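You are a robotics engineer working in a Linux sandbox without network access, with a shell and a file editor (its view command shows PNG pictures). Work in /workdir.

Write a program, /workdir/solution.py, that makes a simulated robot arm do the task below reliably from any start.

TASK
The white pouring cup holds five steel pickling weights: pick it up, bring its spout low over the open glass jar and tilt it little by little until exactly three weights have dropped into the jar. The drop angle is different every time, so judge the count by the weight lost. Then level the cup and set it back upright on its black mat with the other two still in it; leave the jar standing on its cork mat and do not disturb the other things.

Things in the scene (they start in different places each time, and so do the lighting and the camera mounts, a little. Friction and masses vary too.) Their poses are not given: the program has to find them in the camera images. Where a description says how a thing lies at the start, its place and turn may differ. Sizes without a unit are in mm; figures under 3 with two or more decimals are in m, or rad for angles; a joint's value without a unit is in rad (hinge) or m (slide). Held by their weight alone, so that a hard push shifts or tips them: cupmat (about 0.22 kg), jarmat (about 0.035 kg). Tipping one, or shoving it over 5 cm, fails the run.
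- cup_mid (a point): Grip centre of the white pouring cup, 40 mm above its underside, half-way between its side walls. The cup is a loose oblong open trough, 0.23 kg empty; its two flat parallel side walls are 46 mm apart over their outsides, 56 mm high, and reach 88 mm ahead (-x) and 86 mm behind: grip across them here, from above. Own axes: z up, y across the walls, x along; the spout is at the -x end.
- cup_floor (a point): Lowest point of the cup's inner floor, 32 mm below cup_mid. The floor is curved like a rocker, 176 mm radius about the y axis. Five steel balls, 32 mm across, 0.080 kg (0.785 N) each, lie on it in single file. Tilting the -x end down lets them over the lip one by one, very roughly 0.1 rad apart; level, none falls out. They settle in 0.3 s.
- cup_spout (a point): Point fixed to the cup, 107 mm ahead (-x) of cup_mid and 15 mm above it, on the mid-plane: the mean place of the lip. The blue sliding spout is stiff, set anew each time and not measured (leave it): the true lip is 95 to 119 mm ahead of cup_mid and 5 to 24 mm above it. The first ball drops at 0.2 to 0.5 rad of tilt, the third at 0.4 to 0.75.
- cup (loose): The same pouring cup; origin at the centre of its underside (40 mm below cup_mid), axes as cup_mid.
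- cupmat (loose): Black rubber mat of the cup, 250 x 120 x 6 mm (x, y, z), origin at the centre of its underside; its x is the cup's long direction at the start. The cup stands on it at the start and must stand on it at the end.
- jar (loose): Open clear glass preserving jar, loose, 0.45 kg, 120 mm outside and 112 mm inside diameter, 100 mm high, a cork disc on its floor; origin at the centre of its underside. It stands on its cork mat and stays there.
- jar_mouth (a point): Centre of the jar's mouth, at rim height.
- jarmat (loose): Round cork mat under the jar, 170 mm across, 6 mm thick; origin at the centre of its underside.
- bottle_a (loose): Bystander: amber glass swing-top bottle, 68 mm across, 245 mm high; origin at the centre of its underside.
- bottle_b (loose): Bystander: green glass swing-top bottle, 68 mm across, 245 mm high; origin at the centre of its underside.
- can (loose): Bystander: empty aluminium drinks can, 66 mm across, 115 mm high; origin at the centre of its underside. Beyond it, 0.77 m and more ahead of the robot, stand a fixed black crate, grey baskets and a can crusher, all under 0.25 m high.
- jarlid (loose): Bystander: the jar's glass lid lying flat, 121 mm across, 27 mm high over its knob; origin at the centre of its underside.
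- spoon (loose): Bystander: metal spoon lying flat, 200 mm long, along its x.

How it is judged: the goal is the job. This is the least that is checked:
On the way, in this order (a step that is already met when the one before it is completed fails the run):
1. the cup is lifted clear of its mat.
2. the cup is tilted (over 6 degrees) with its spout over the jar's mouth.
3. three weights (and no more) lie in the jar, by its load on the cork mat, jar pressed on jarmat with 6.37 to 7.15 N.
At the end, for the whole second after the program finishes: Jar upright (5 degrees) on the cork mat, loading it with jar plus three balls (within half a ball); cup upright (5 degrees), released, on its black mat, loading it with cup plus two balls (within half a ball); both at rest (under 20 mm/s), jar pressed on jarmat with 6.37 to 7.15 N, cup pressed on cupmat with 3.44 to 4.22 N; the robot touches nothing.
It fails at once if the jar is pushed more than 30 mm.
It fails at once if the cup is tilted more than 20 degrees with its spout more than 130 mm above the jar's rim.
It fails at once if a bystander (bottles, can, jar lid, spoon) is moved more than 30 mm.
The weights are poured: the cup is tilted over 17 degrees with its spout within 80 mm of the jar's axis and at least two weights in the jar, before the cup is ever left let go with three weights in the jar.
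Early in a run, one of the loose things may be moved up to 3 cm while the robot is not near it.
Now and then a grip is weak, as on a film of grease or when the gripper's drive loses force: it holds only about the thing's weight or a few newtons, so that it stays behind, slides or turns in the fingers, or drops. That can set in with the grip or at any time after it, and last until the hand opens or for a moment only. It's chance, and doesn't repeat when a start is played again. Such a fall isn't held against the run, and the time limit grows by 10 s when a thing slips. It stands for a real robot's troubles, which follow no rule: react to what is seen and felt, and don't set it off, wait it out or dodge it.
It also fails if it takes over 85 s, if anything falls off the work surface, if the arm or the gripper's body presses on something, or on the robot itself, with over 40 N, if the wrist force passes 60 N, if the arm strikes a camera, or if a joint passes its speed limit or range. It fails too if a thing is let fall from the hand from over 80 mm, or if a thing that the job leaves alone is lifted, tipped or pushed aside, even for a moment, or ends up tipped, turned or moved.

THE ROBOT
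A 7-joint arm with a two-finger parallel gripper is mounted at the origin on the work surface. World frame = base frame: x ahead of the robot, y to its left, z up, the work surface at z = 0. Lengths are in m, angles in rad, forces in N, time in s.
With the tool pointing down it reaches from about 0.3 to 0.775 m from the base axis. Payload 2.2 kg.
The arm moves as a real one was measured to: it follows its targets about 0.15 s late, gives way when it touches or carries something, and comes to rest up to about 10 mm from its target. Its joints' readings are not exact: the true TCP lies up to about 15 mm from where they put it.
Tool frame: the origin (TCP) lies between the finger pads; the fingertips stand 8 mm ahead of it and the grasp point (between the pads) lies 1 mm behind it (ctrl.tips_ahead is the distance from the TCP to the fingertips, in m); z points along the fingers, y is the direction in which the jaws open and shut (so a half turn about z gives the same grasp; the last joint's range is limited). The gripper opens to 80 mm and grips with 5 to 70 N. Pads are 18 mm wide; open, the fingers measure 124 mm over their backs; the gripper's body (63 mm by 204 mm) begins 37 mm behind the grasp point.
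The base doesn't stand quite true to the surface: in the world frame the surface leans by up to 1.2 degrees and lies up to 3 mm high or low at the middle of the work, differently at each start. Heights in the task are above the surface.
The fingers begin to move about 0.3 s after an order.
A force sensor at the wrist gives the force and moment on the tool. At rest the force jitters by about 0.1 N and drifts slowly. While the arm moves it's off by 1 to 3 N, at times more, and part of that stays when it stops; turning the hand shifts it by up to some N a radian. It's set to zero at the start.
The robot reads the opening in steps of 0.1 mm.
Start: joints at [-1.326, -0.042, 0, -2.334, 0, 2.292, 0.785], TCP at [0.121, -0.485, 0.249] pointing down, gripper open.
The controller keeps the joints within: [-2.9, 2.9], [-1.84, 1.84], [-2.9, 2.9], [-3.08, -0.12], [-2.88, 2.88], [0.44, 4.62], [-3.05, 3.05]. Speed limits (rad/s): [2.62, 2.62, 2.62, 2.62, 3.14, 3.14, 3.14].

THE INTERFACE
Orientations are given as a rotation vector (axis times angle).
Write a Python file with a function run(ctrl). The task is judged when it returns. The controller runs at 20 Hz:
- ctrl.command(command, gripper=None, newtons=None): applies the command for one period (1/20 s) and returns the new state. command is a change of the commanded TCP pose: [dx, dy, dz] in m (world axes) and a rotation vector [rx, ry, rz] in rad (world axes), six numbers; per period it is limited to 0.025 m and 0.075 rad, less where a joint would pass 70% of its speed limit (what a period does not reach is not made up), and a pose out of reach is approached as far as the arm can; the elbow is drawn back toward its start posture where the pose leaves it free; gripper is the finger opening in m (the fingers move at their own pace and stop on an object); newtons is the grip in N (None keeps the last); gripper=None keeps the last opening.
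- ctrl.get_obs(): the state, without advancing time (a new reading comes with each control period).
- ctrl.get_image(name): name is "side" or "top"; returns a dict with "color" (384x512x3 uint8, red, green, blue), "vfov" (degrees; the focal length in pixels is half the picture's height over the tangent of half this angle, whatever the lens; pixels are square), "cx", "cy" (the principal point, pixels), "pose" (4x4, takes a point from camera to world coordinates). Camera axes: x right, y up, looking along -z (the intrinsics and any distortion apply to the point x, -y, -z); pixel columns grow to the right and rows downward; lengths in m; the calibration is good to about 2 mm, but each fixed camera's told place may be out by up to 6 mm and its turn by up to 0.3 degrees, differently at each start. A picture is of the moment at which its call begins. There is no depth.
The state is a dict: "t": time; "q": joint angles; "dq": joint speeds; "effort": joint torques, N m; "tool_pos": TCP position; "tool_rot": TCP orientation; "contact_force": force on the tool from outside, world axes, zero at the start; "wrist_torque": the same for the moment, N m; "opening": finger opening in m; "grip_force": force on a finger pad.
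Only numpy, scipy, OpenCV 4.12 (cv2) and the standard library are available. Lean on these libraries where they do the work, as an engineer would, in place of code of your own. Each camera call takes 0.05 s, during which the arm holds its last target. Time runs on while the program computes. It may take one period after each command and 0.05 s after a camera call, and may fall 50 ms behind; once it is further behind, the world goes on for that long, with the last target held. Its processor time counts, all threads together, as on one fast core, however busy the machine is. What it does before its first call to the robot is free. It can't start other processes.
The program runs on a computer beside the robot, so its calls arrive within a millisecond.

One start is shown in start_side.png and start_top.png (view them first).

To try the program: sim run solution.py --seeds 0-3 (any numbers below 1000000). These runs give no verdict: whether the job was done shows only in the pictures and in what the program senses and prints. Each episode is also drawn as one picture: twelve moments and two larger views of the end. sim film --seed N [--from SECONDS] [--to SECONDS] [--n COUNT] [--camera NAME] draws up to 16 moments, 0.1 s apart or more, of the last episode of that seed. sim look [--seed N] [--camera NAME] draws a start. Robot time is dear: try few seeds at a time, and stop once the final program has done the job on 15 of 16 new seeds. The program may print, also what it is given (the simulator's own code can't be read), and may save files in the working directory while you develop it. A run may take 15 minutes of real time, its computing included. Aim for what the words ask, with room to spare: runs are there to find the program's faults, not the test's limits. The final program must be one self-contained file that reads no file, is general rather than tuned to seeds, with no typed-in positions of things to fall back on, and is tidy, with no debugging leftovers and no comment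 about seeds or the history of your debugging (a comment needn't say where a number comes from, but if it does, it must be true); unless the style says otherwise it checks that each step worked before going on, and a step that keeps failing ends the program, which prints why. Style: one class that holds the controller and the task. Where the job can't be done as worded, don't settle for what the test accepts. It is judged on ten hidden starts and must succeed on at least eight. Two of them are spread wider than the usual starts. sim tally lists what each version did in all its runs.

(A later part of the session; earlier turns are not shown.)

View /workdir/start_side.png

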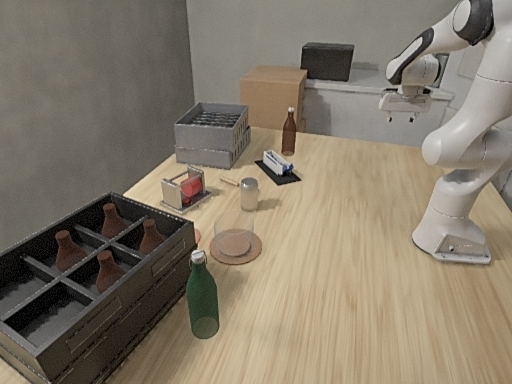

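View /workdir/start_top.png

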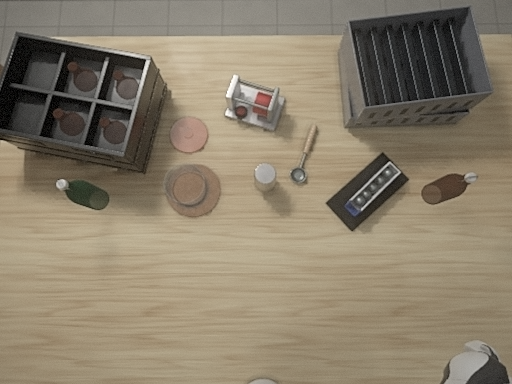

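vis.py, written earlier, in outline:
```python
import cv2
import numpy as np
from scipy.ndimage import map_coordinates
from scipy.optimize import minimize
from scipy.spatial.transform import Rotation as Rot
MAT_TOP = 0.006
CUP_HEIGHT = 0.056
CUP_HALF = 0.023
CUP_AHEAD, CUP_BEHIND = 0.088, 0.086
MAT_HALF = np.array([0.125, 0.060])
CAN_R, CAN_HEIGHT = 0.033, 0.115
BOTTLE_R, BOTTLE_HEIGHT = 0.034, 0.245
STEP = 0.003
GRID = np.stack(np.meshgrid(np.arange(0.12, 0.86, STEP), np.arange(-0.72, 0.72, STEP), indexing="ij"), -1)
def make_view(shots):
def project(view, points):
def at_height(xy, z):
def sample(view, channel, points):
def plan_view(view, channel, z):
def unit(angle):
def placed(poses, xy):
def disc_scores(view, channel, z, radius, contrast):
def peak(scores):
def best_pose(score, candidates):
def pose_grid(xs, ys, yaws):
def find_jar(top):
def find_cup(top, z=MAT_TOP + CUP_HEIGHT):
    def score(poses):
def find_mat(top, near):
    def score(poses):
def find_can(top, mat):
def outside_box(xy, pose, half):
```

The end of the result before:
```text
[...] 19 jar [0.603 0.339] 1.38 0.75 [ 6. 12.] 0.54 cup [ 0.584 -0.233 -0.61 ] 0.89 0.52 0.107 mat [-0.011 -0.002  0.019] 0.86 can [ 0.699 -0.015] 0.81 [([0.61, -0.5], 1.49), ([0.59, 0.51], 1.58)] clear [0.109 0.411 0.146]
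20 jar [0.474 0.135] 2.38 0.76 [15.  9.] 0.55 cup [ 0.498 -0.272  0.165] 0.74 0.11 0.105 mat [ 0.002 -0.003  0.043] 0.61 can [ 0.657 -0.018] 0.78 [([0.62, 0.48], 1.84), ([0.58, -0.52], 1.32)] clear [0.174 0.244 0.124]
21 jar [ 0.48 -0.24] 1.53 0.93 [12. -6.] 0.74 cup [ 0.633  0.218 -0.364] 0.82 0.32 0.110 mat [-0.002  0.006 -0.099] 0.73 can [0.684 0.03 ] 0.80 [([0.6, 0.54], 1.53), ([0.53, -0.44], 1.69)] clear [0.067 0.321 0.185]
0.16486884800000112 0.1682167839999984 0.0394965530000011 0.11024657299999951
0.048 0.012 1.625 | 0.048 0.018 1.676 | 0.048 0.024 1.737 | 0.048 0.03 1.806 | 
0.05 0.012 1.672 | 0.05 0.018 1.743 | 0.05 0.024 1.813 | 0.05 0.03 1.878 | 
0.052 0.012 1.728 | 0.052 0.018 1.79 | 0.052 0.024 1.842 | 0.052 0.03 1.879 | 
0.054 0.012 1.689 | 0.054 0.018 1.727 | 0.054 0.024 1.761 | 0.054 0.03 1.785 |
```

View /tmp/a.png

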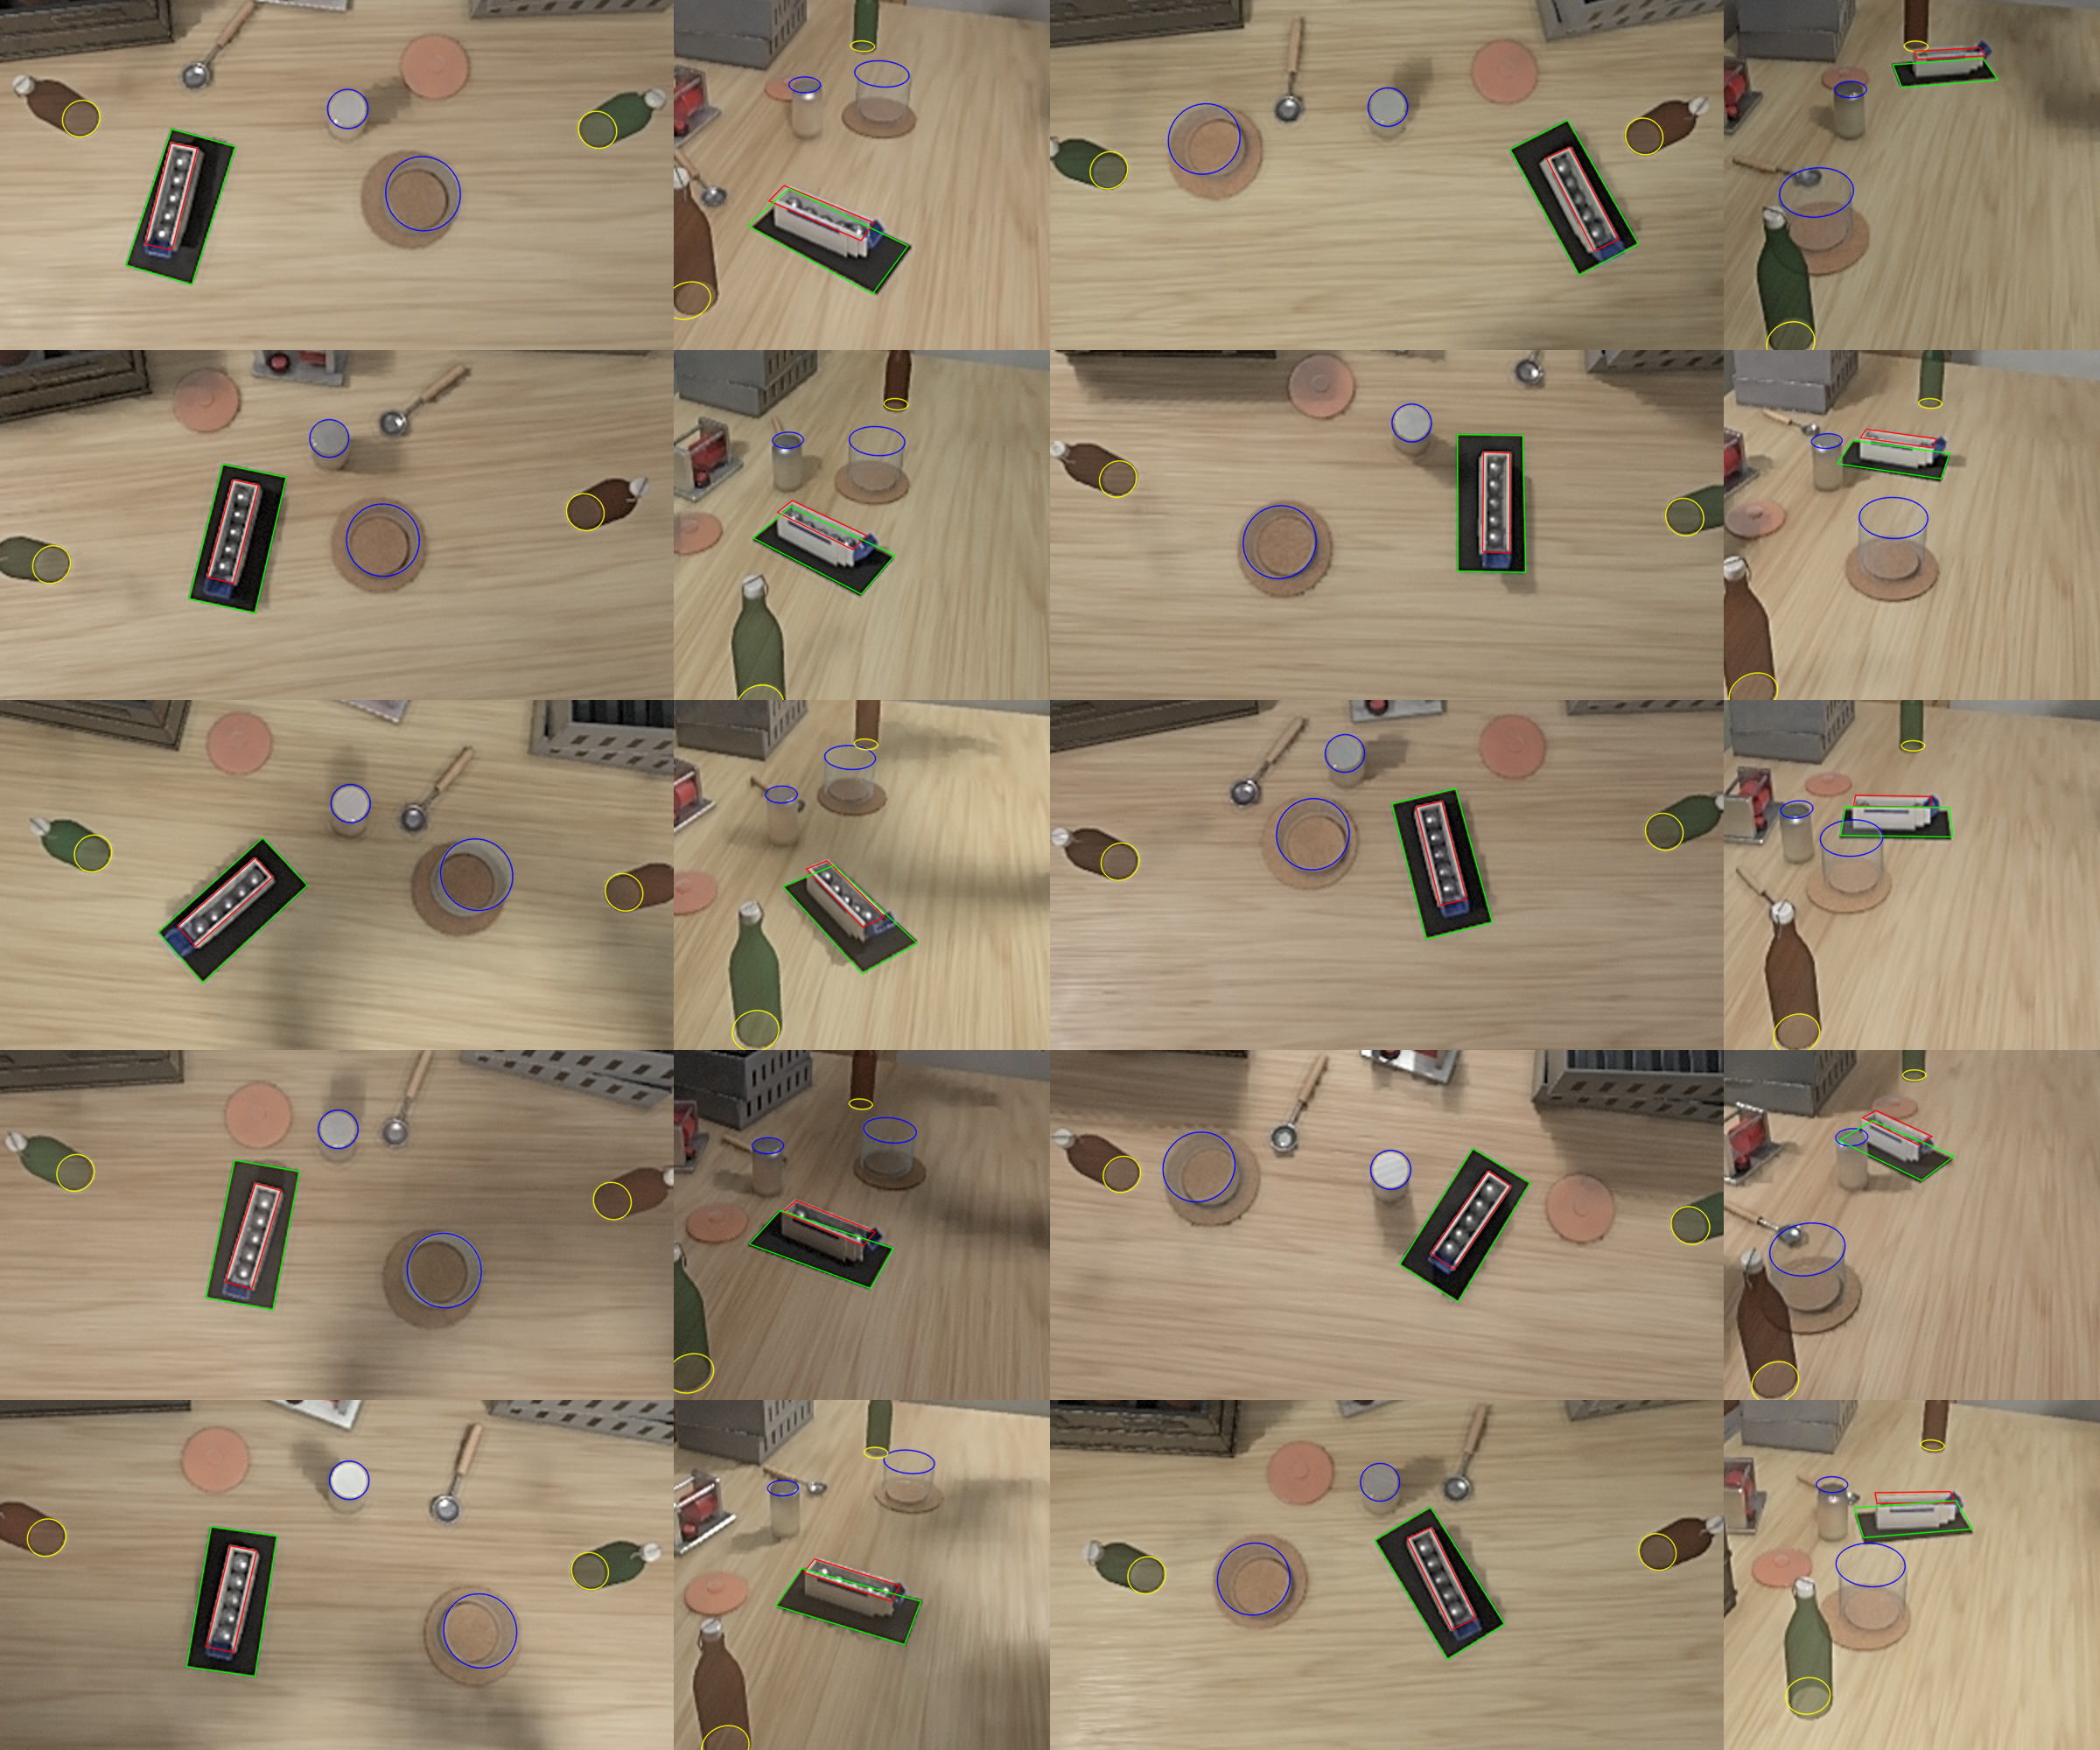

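```bash
cd /workdir; mkdir -p logs; cat > ex_body.py <<'E'

import pickle
def R_of(p): return Rot.from_euler('ZYX',[p[3],-p[4],np.pi])
class X:
    def __init__(s,c):
        s.c=c;s.o=c.get_obs();s.log=[];s.ims=[];s.tag='start'
        r=Rot.from_rotvec(s.o['tool_rot']);e=r.as_euler('ZYX')
        s.p=np.r_[s.o['tool_pos'],e[0],0];s.cp=s.p[:3].copy();s.cr=r
    def step(s,p,g=None,n=None):
        r=R_of(p)
        s.o=s.c.command(np.r_[p[:3]-s.cp,(r*s.cr.inv()).as_rotvec()],g,n)
        s.cp=p[:3].copy();s.cr=r;s.p=p.copy();s.log.append(dict(s.o,ref=p.copy(),tag=s.tag))
    def move(s,p,T):
        a=s.p.copy();p=np.array(p,float);n=int(T*20)
        for i in range(1,n+1):
            u=i/n;s.step(a+(p-a)*u**3*(10-15*u+6*u*u))
    def wait(s,T,g=None,n=None):
        for i in range(int(T*20)): s.step(s.p,g,n)
    def snap(s):
        s.ims.append((s.tag,s.o,s.c.get_image('top'),s.c.get_image('side')))
def run(c):
    x=X(c)
    top=make_view([c.get_image('top') for _ in range(2)])
    (jar,_),_,_=find_jar(top);cup,q,b,lip=find_cup(top)
    x.snap()
    try:
        x.tag='go';x.move([cup[0]-.05,cup[1],.32,cup[2],0],3.0)
        x.move([cup[0],cup[1],.11,cup[2],0],1.8);x.tag='hover';x.wait(.6);x.snap()
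        e=x.p[:3]-x.o['tool_pos'];print('err',e);x.move(x.p+np.r_[e,0,0],.5);x.wait(.5);print(np.r_[cup[:2],.11]-x.o['tool_pos'])
        x.tag='down';f0=x.o['contact_force'][2]
        while x.p[2]>0 and x.o['contact_force'][2]-f0<6: x.step(x.p-[0,0,.0015,0,0])
        z=x.o['tool_pos'][2];print('touch',z,x.p[2])
        x.tag='back';p=x.p.copy();p[2]=z+.018+e[2];x.move(p,.6);x.wait(.4);x.snap()
        x.tag='close';x.wait(1.5,0.0,60);x.snap();home=x.p.copy()
        x.tag='lift';x.move(x.p+[0,0,.03,0,0],1);x.wait(1);x.snap()
        x.move(x.p+[0,0,.11,0,0],1.2)
        yaw=np.arctan2(jar[1],jar[0])*-1
        def pp(t):
            h=.107*np.cos(t)+.015*np.sin(t)+.012
            low=max(.062*np.sin(t)+.04*np.cos(t),.088*np.sin(t)+.024*np.cos(t))
            return np.r_[jar+unit(yaw)*h,home[2]-.04+.1+.03+low,yaw,t]
        x.tag='carry';p=pp(0);p[2]=x.p[2];x.move(p,2.5);x.wait(1);x.snap()
        x.tag='pre';x.move(pp(.1),1);x.wait(1);x.snap()
        x.tag='pour'
        for t in np.arange(.1,.85,.04/20): x.step(pp(t))
        x.tag='hold';x.wait(1);x.snap()
        x.tag='level';p=pp(0);p[2]+=.02;x.move(p,2);x.wait(1);x.snap()
    finally:
        pickle.dump((x.log,x.ims),open('/workdir/logs/e%.4f.pkl'%top['pose'][0,3],'wb'));print('%.4f'%top['pose'][0,3])
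E
cat vis.py ex_body.py > ex.py; sim run ex.py --seeds 2-3; python3 -c "import matplotlib; print(matplotlib.__version__)"; ls pics logs
```

```text
seed 2: ran (45.83 s, 0.17 s of it while the program computed)
  peaks (forces smoothed over 0.04 s; joint_speed as a share of its limit): {'wrist_N': 9.54, 'joint_speed': 0.38}
  printed:
    err [ 0.004791    0.00380037 -0.00016938]
    [ 0.00063683  0.00020767 -0.00171021]
    touch 0.03251464951407222 0.01983061996021708
    0.3762
seed 3: ran (45.83 s, 0.17 s of it while the program computed)
  peaks (forces smoothed over 0.04 s; joint_speed as a share of its limit): {'wrist_N': 7.33, 'joint_speed': 0.56}
  printed:
    err [ 0.00526398 -0.00100123 -0.00113021]
    [ 0.00048906  0.00104167 -0.00093881]
    touch 0.026729071322677458 0.01886979378745801
    0.3702
seed 2 drawn, picture: /workdir/pics/film_24_2.png
seed 3 drawn, picture: /workdir/pics/film_24_3.png
2 run
logs:
e0.3702.pkl
e0.3762.pkl

pics:
film_24_2.png
film_24_3.png
look_1.png
Traceback (most recent call last):
  File "<string>", line 1, in <module>
    import matplotlib; print(matplotlib.__version__)
    ^^^^^^^^^^^^^^^^^
ModuleNotFoundError: No module named 'matplotlib'
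```

```bash
cd /workdir; cat > plot.py <<'E'
import cv2,numpy as np,pickle
from scipy.spatial.transform import Rotation as Rot
def plot(t,panels,fn,W=1800,H=230,marks=()):
    out=[]
    for name,ys in panels:
        im=np.full((H,W,3),255,np.uint8);ys=np.atleast_2d(np.array(ys));lo,hi=np.nanmin(ys),np.nanmax(ys);hi+=1e-9
        X=lambda v:(70+(v-t[0])/(t[-1]-t[0])*(W-80));Y=lambda v:(H-15-(v-lo)/(hi-lo)*(H-30))
        st=10**np.floor(np.log10((hi-lo)/2.5));st*=2 if (hi-lo)/st>12 else 1
        for v in np.arange(np.ceil(lo/st)*st,hi,st):
            cv2.line(im,(70,int(Y(v))),(W,int(Y(v))),(225,)*3);cv2.putText(im,'%.3g'%round(v,8),(2,int(Y(v))+4),0,.4,(0,0,0))
        for v in np.arange(np.ceil(t[0]),t[-1]):
            cv2.line(im,(int(X(v)),0),(int(X(v)),H),(225,)*3);cv2.putText(im,'%d'%v,(int(X(v)),H-2),0,.35,(0,0,0))
        for v,n in marks:
            cv2.line(im,(int(X(v)),0),(int(X(v)),H),(200,120,200));cv2.putText(im,n,(int(X(v)),24),0,.35,(120,0,120))
        for y,c in zip(ys,[(0,0,255),(0,150,0),(255,0,0),(0,150,200),(150,0,150),(0,0,0),(150,150,0)]):
            cv2.polylines(im,[np.stack([X(t),Y(np.nan_to_num(y))],1).round().astype(np.int32)],False,c,1,cv2.LINE_AA)
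        cv2.putText(im,name,(75,12),0,.5,(0,0,0));out.append(im)
    cv2.imwrite(fn,np.vstack(out))
def arr(log):
    return {k:np.array([l[k] for l in log]) for k in log[0]}
def show(log,fn,t0=0,t1=999):
    A=arr([l for l in log if t0<=l['t']<=t1]);t=A['t']
    R=Rot.from_rotvec(A['tool_rot']).as_matrix()
    tilt=np.arcsin(R[:,2,0]);ty=-(A['wrist_torque']*R[:,:,1]).sum(1);tx=(A['wrist_torque']*R[:,:,0]).sum(1);tz=(A['wrist_torque']*R[:,:,2]).sum(1)
    m=[(t[i],A['tag'][i]) for i in range(1,len(t)) if A['tag'][i]!=A['tag'][i-1]]
    plot(t,[('Fz',A['contact_force'][:,2]),('Fxy',A['contact_force'][:,:2].T),('Tx Ty Tz',[tx,ty,tz]),('tilt',[tilt,A['ref'][:,4]]),('err mm',(A['tool_pos']-A['ref'][:,:3]).T*1e3),('grip,open',[A['grip_force'],A['opening']*1e3])],fn,marks=m)
if __name__=='__main__':
    import sys
    show(pickle.load(open(sys.argv[1],'rb'))[0],sys.argv[2],*map(float,sys.argv[3:]))
E
python3 plot.py logs/e0.3762.pkl /tmp/a.png;python3 plot.py logs/e0.3702.pkl /tmp/b.png
```

View /tmp/a.png

View /tmp/b.png

View /workdir/pics/film_24_3.png

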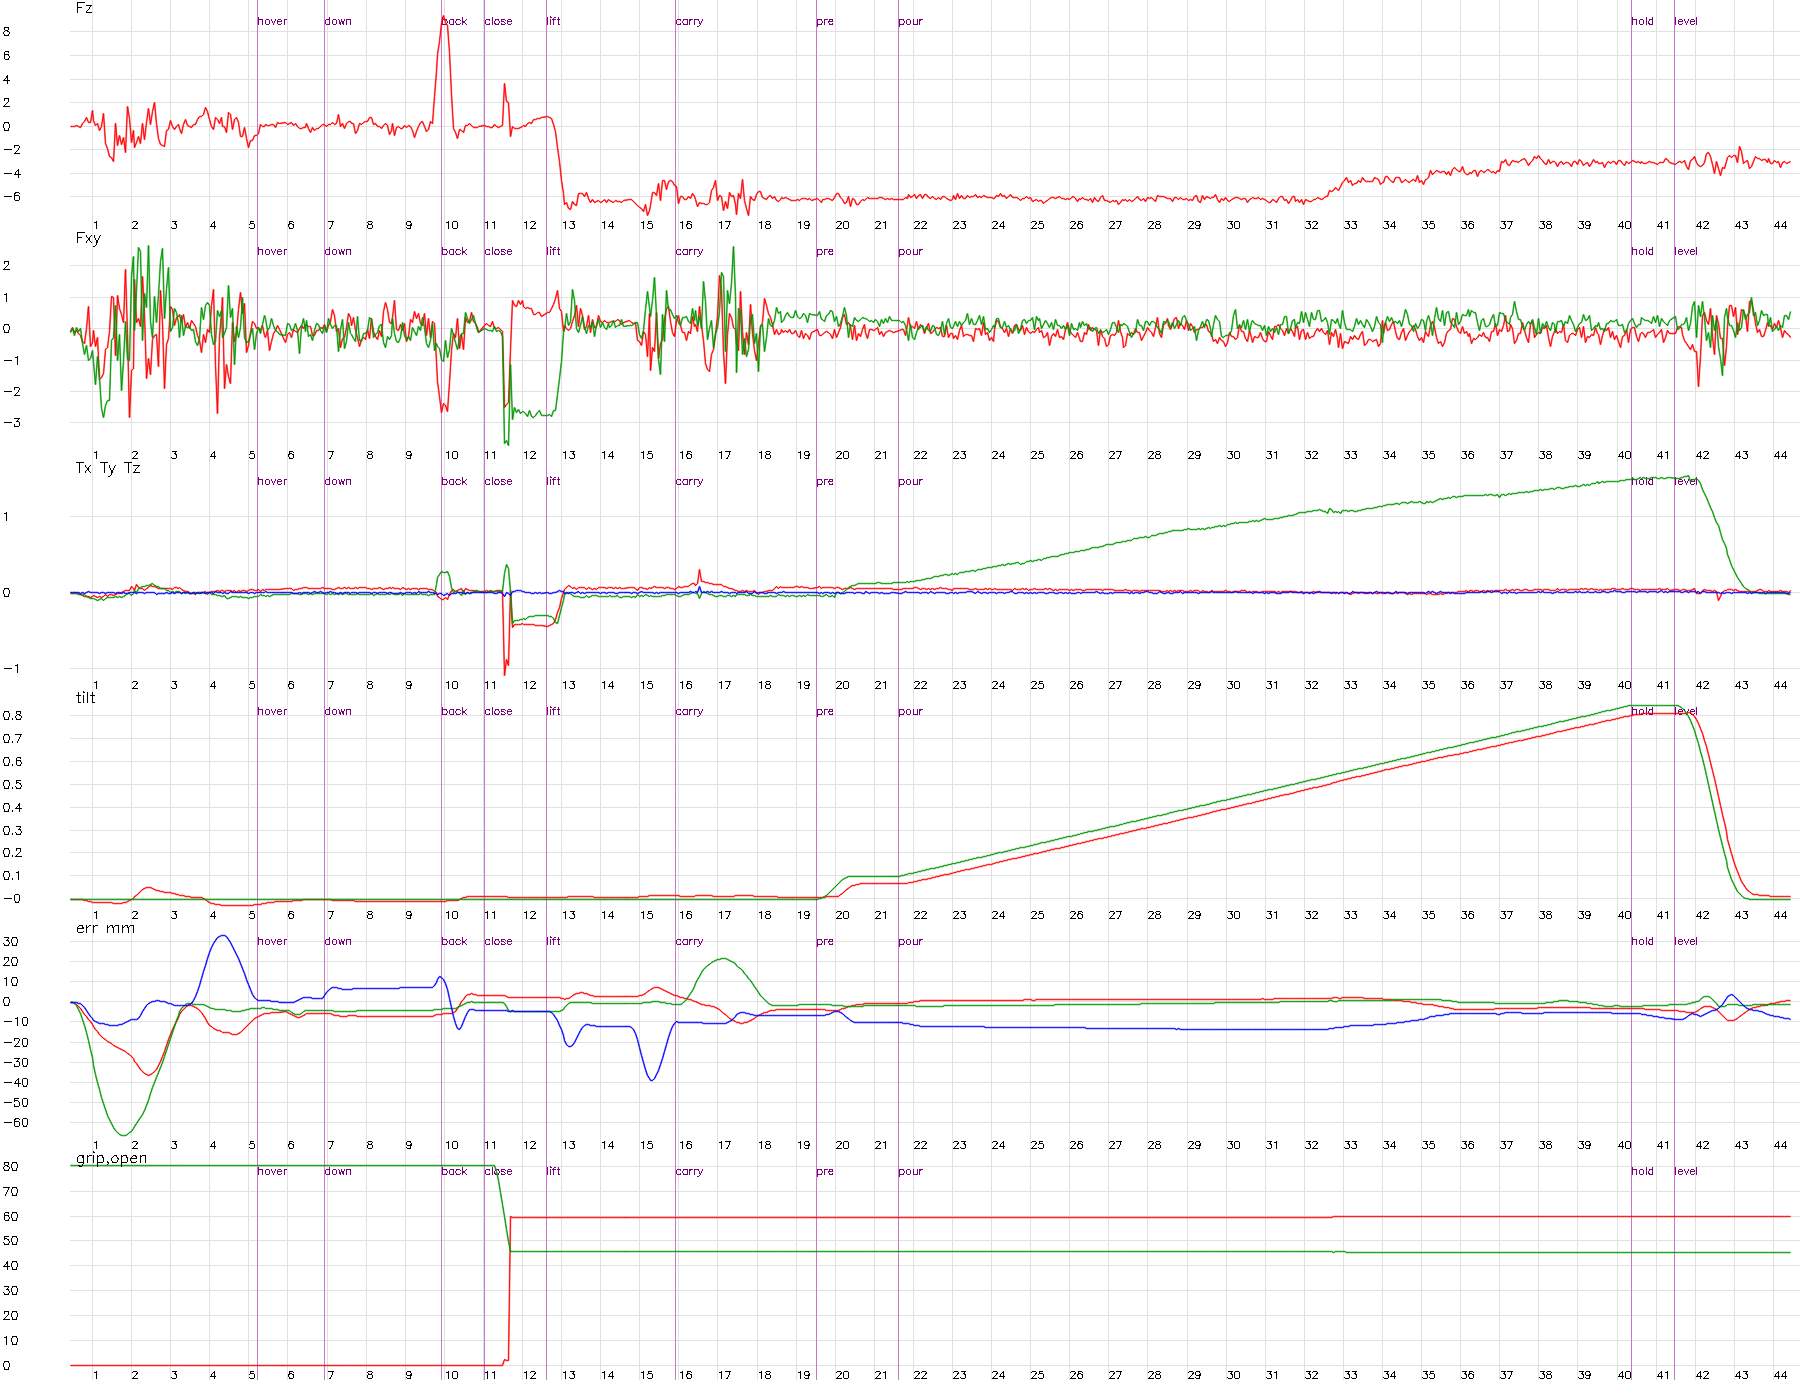

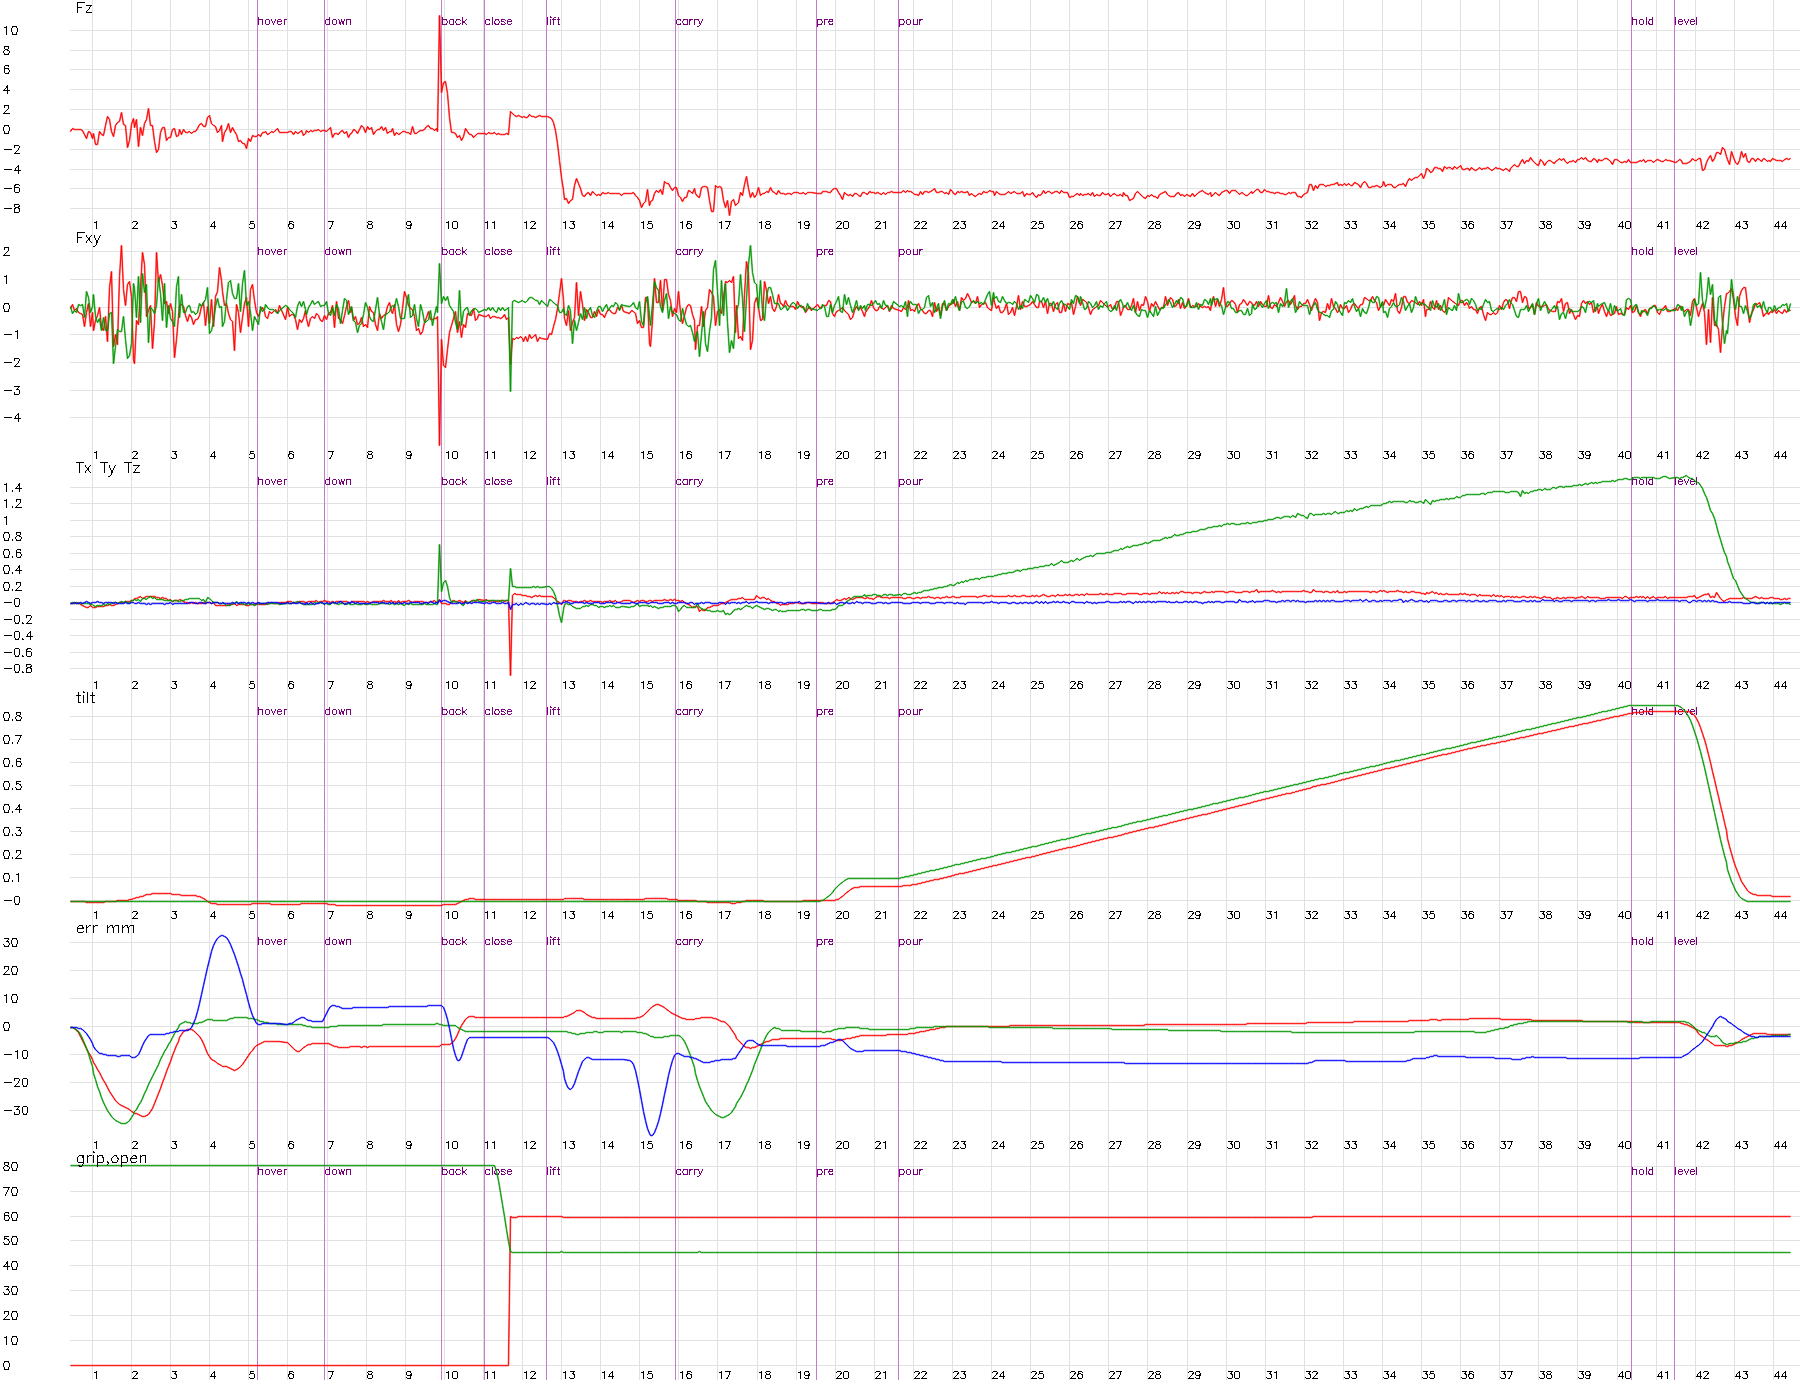

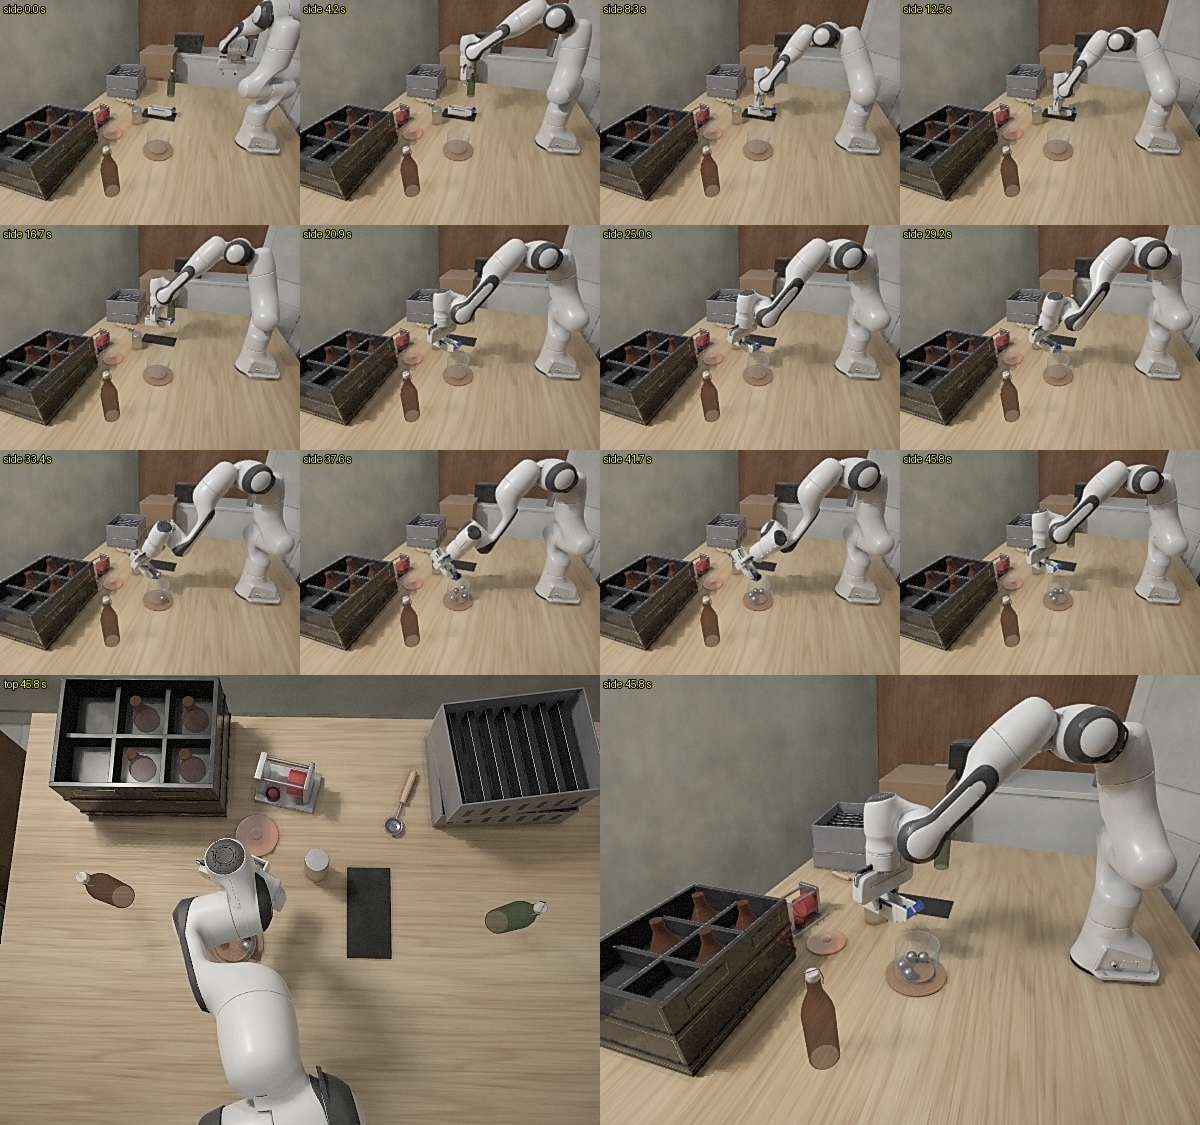

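```bash
cd /workdir; cat > t5.py <<'E'
from plot import *
from vis import *
rows=[];P=[]
for f in ('0.3762','0.3702'):
    log,ims=pickle.load(open('logs/e%s.pkl'%f,'rb'))
    A=arr([l for l in log if 26<l['t']<40]);t=A['t']
    R=Rot.from_rotvec(A['tool_rot']).as_matrix();tilt=np.arcsin(R[:,2,0]);ty=-(A['wrist_torque']*R[:,:,1]).sum(1)
    P+=[('Fz',A['contact_force'][:,2]),('Ty-2sin',ty-1.9*np.sin(tilt)),('tilt-ref',tilt-A['ref'][:,4])]
    row=[]
    for tag,o,top,side in ims[2:]:
        v=make_view([side]);u=project(v,o['tool_pos']-[0.02,0,0.02])
        c=cv2.resize(cv2.getRectSubPix(side['color'][...,::-1].copy(),(110,110),tuple(u)),None,fx=4,fy=4,interpolation=cv2.INTER_CUBIC);cv2.putText(c,tag,(5,20),0,.7,(0,0,255));row.append(c)
    row.append(row[0]*0);rows+=[np.hstack(row[:4]),np.hstack(row[4:8])]
plot(t,P,'/tmp/a.png')
cv2.imwrite('/tmp/b.png',np.vstack(rows))
E
python3 t5.py
```

View /tmp/a.png

View /tmp/b.png

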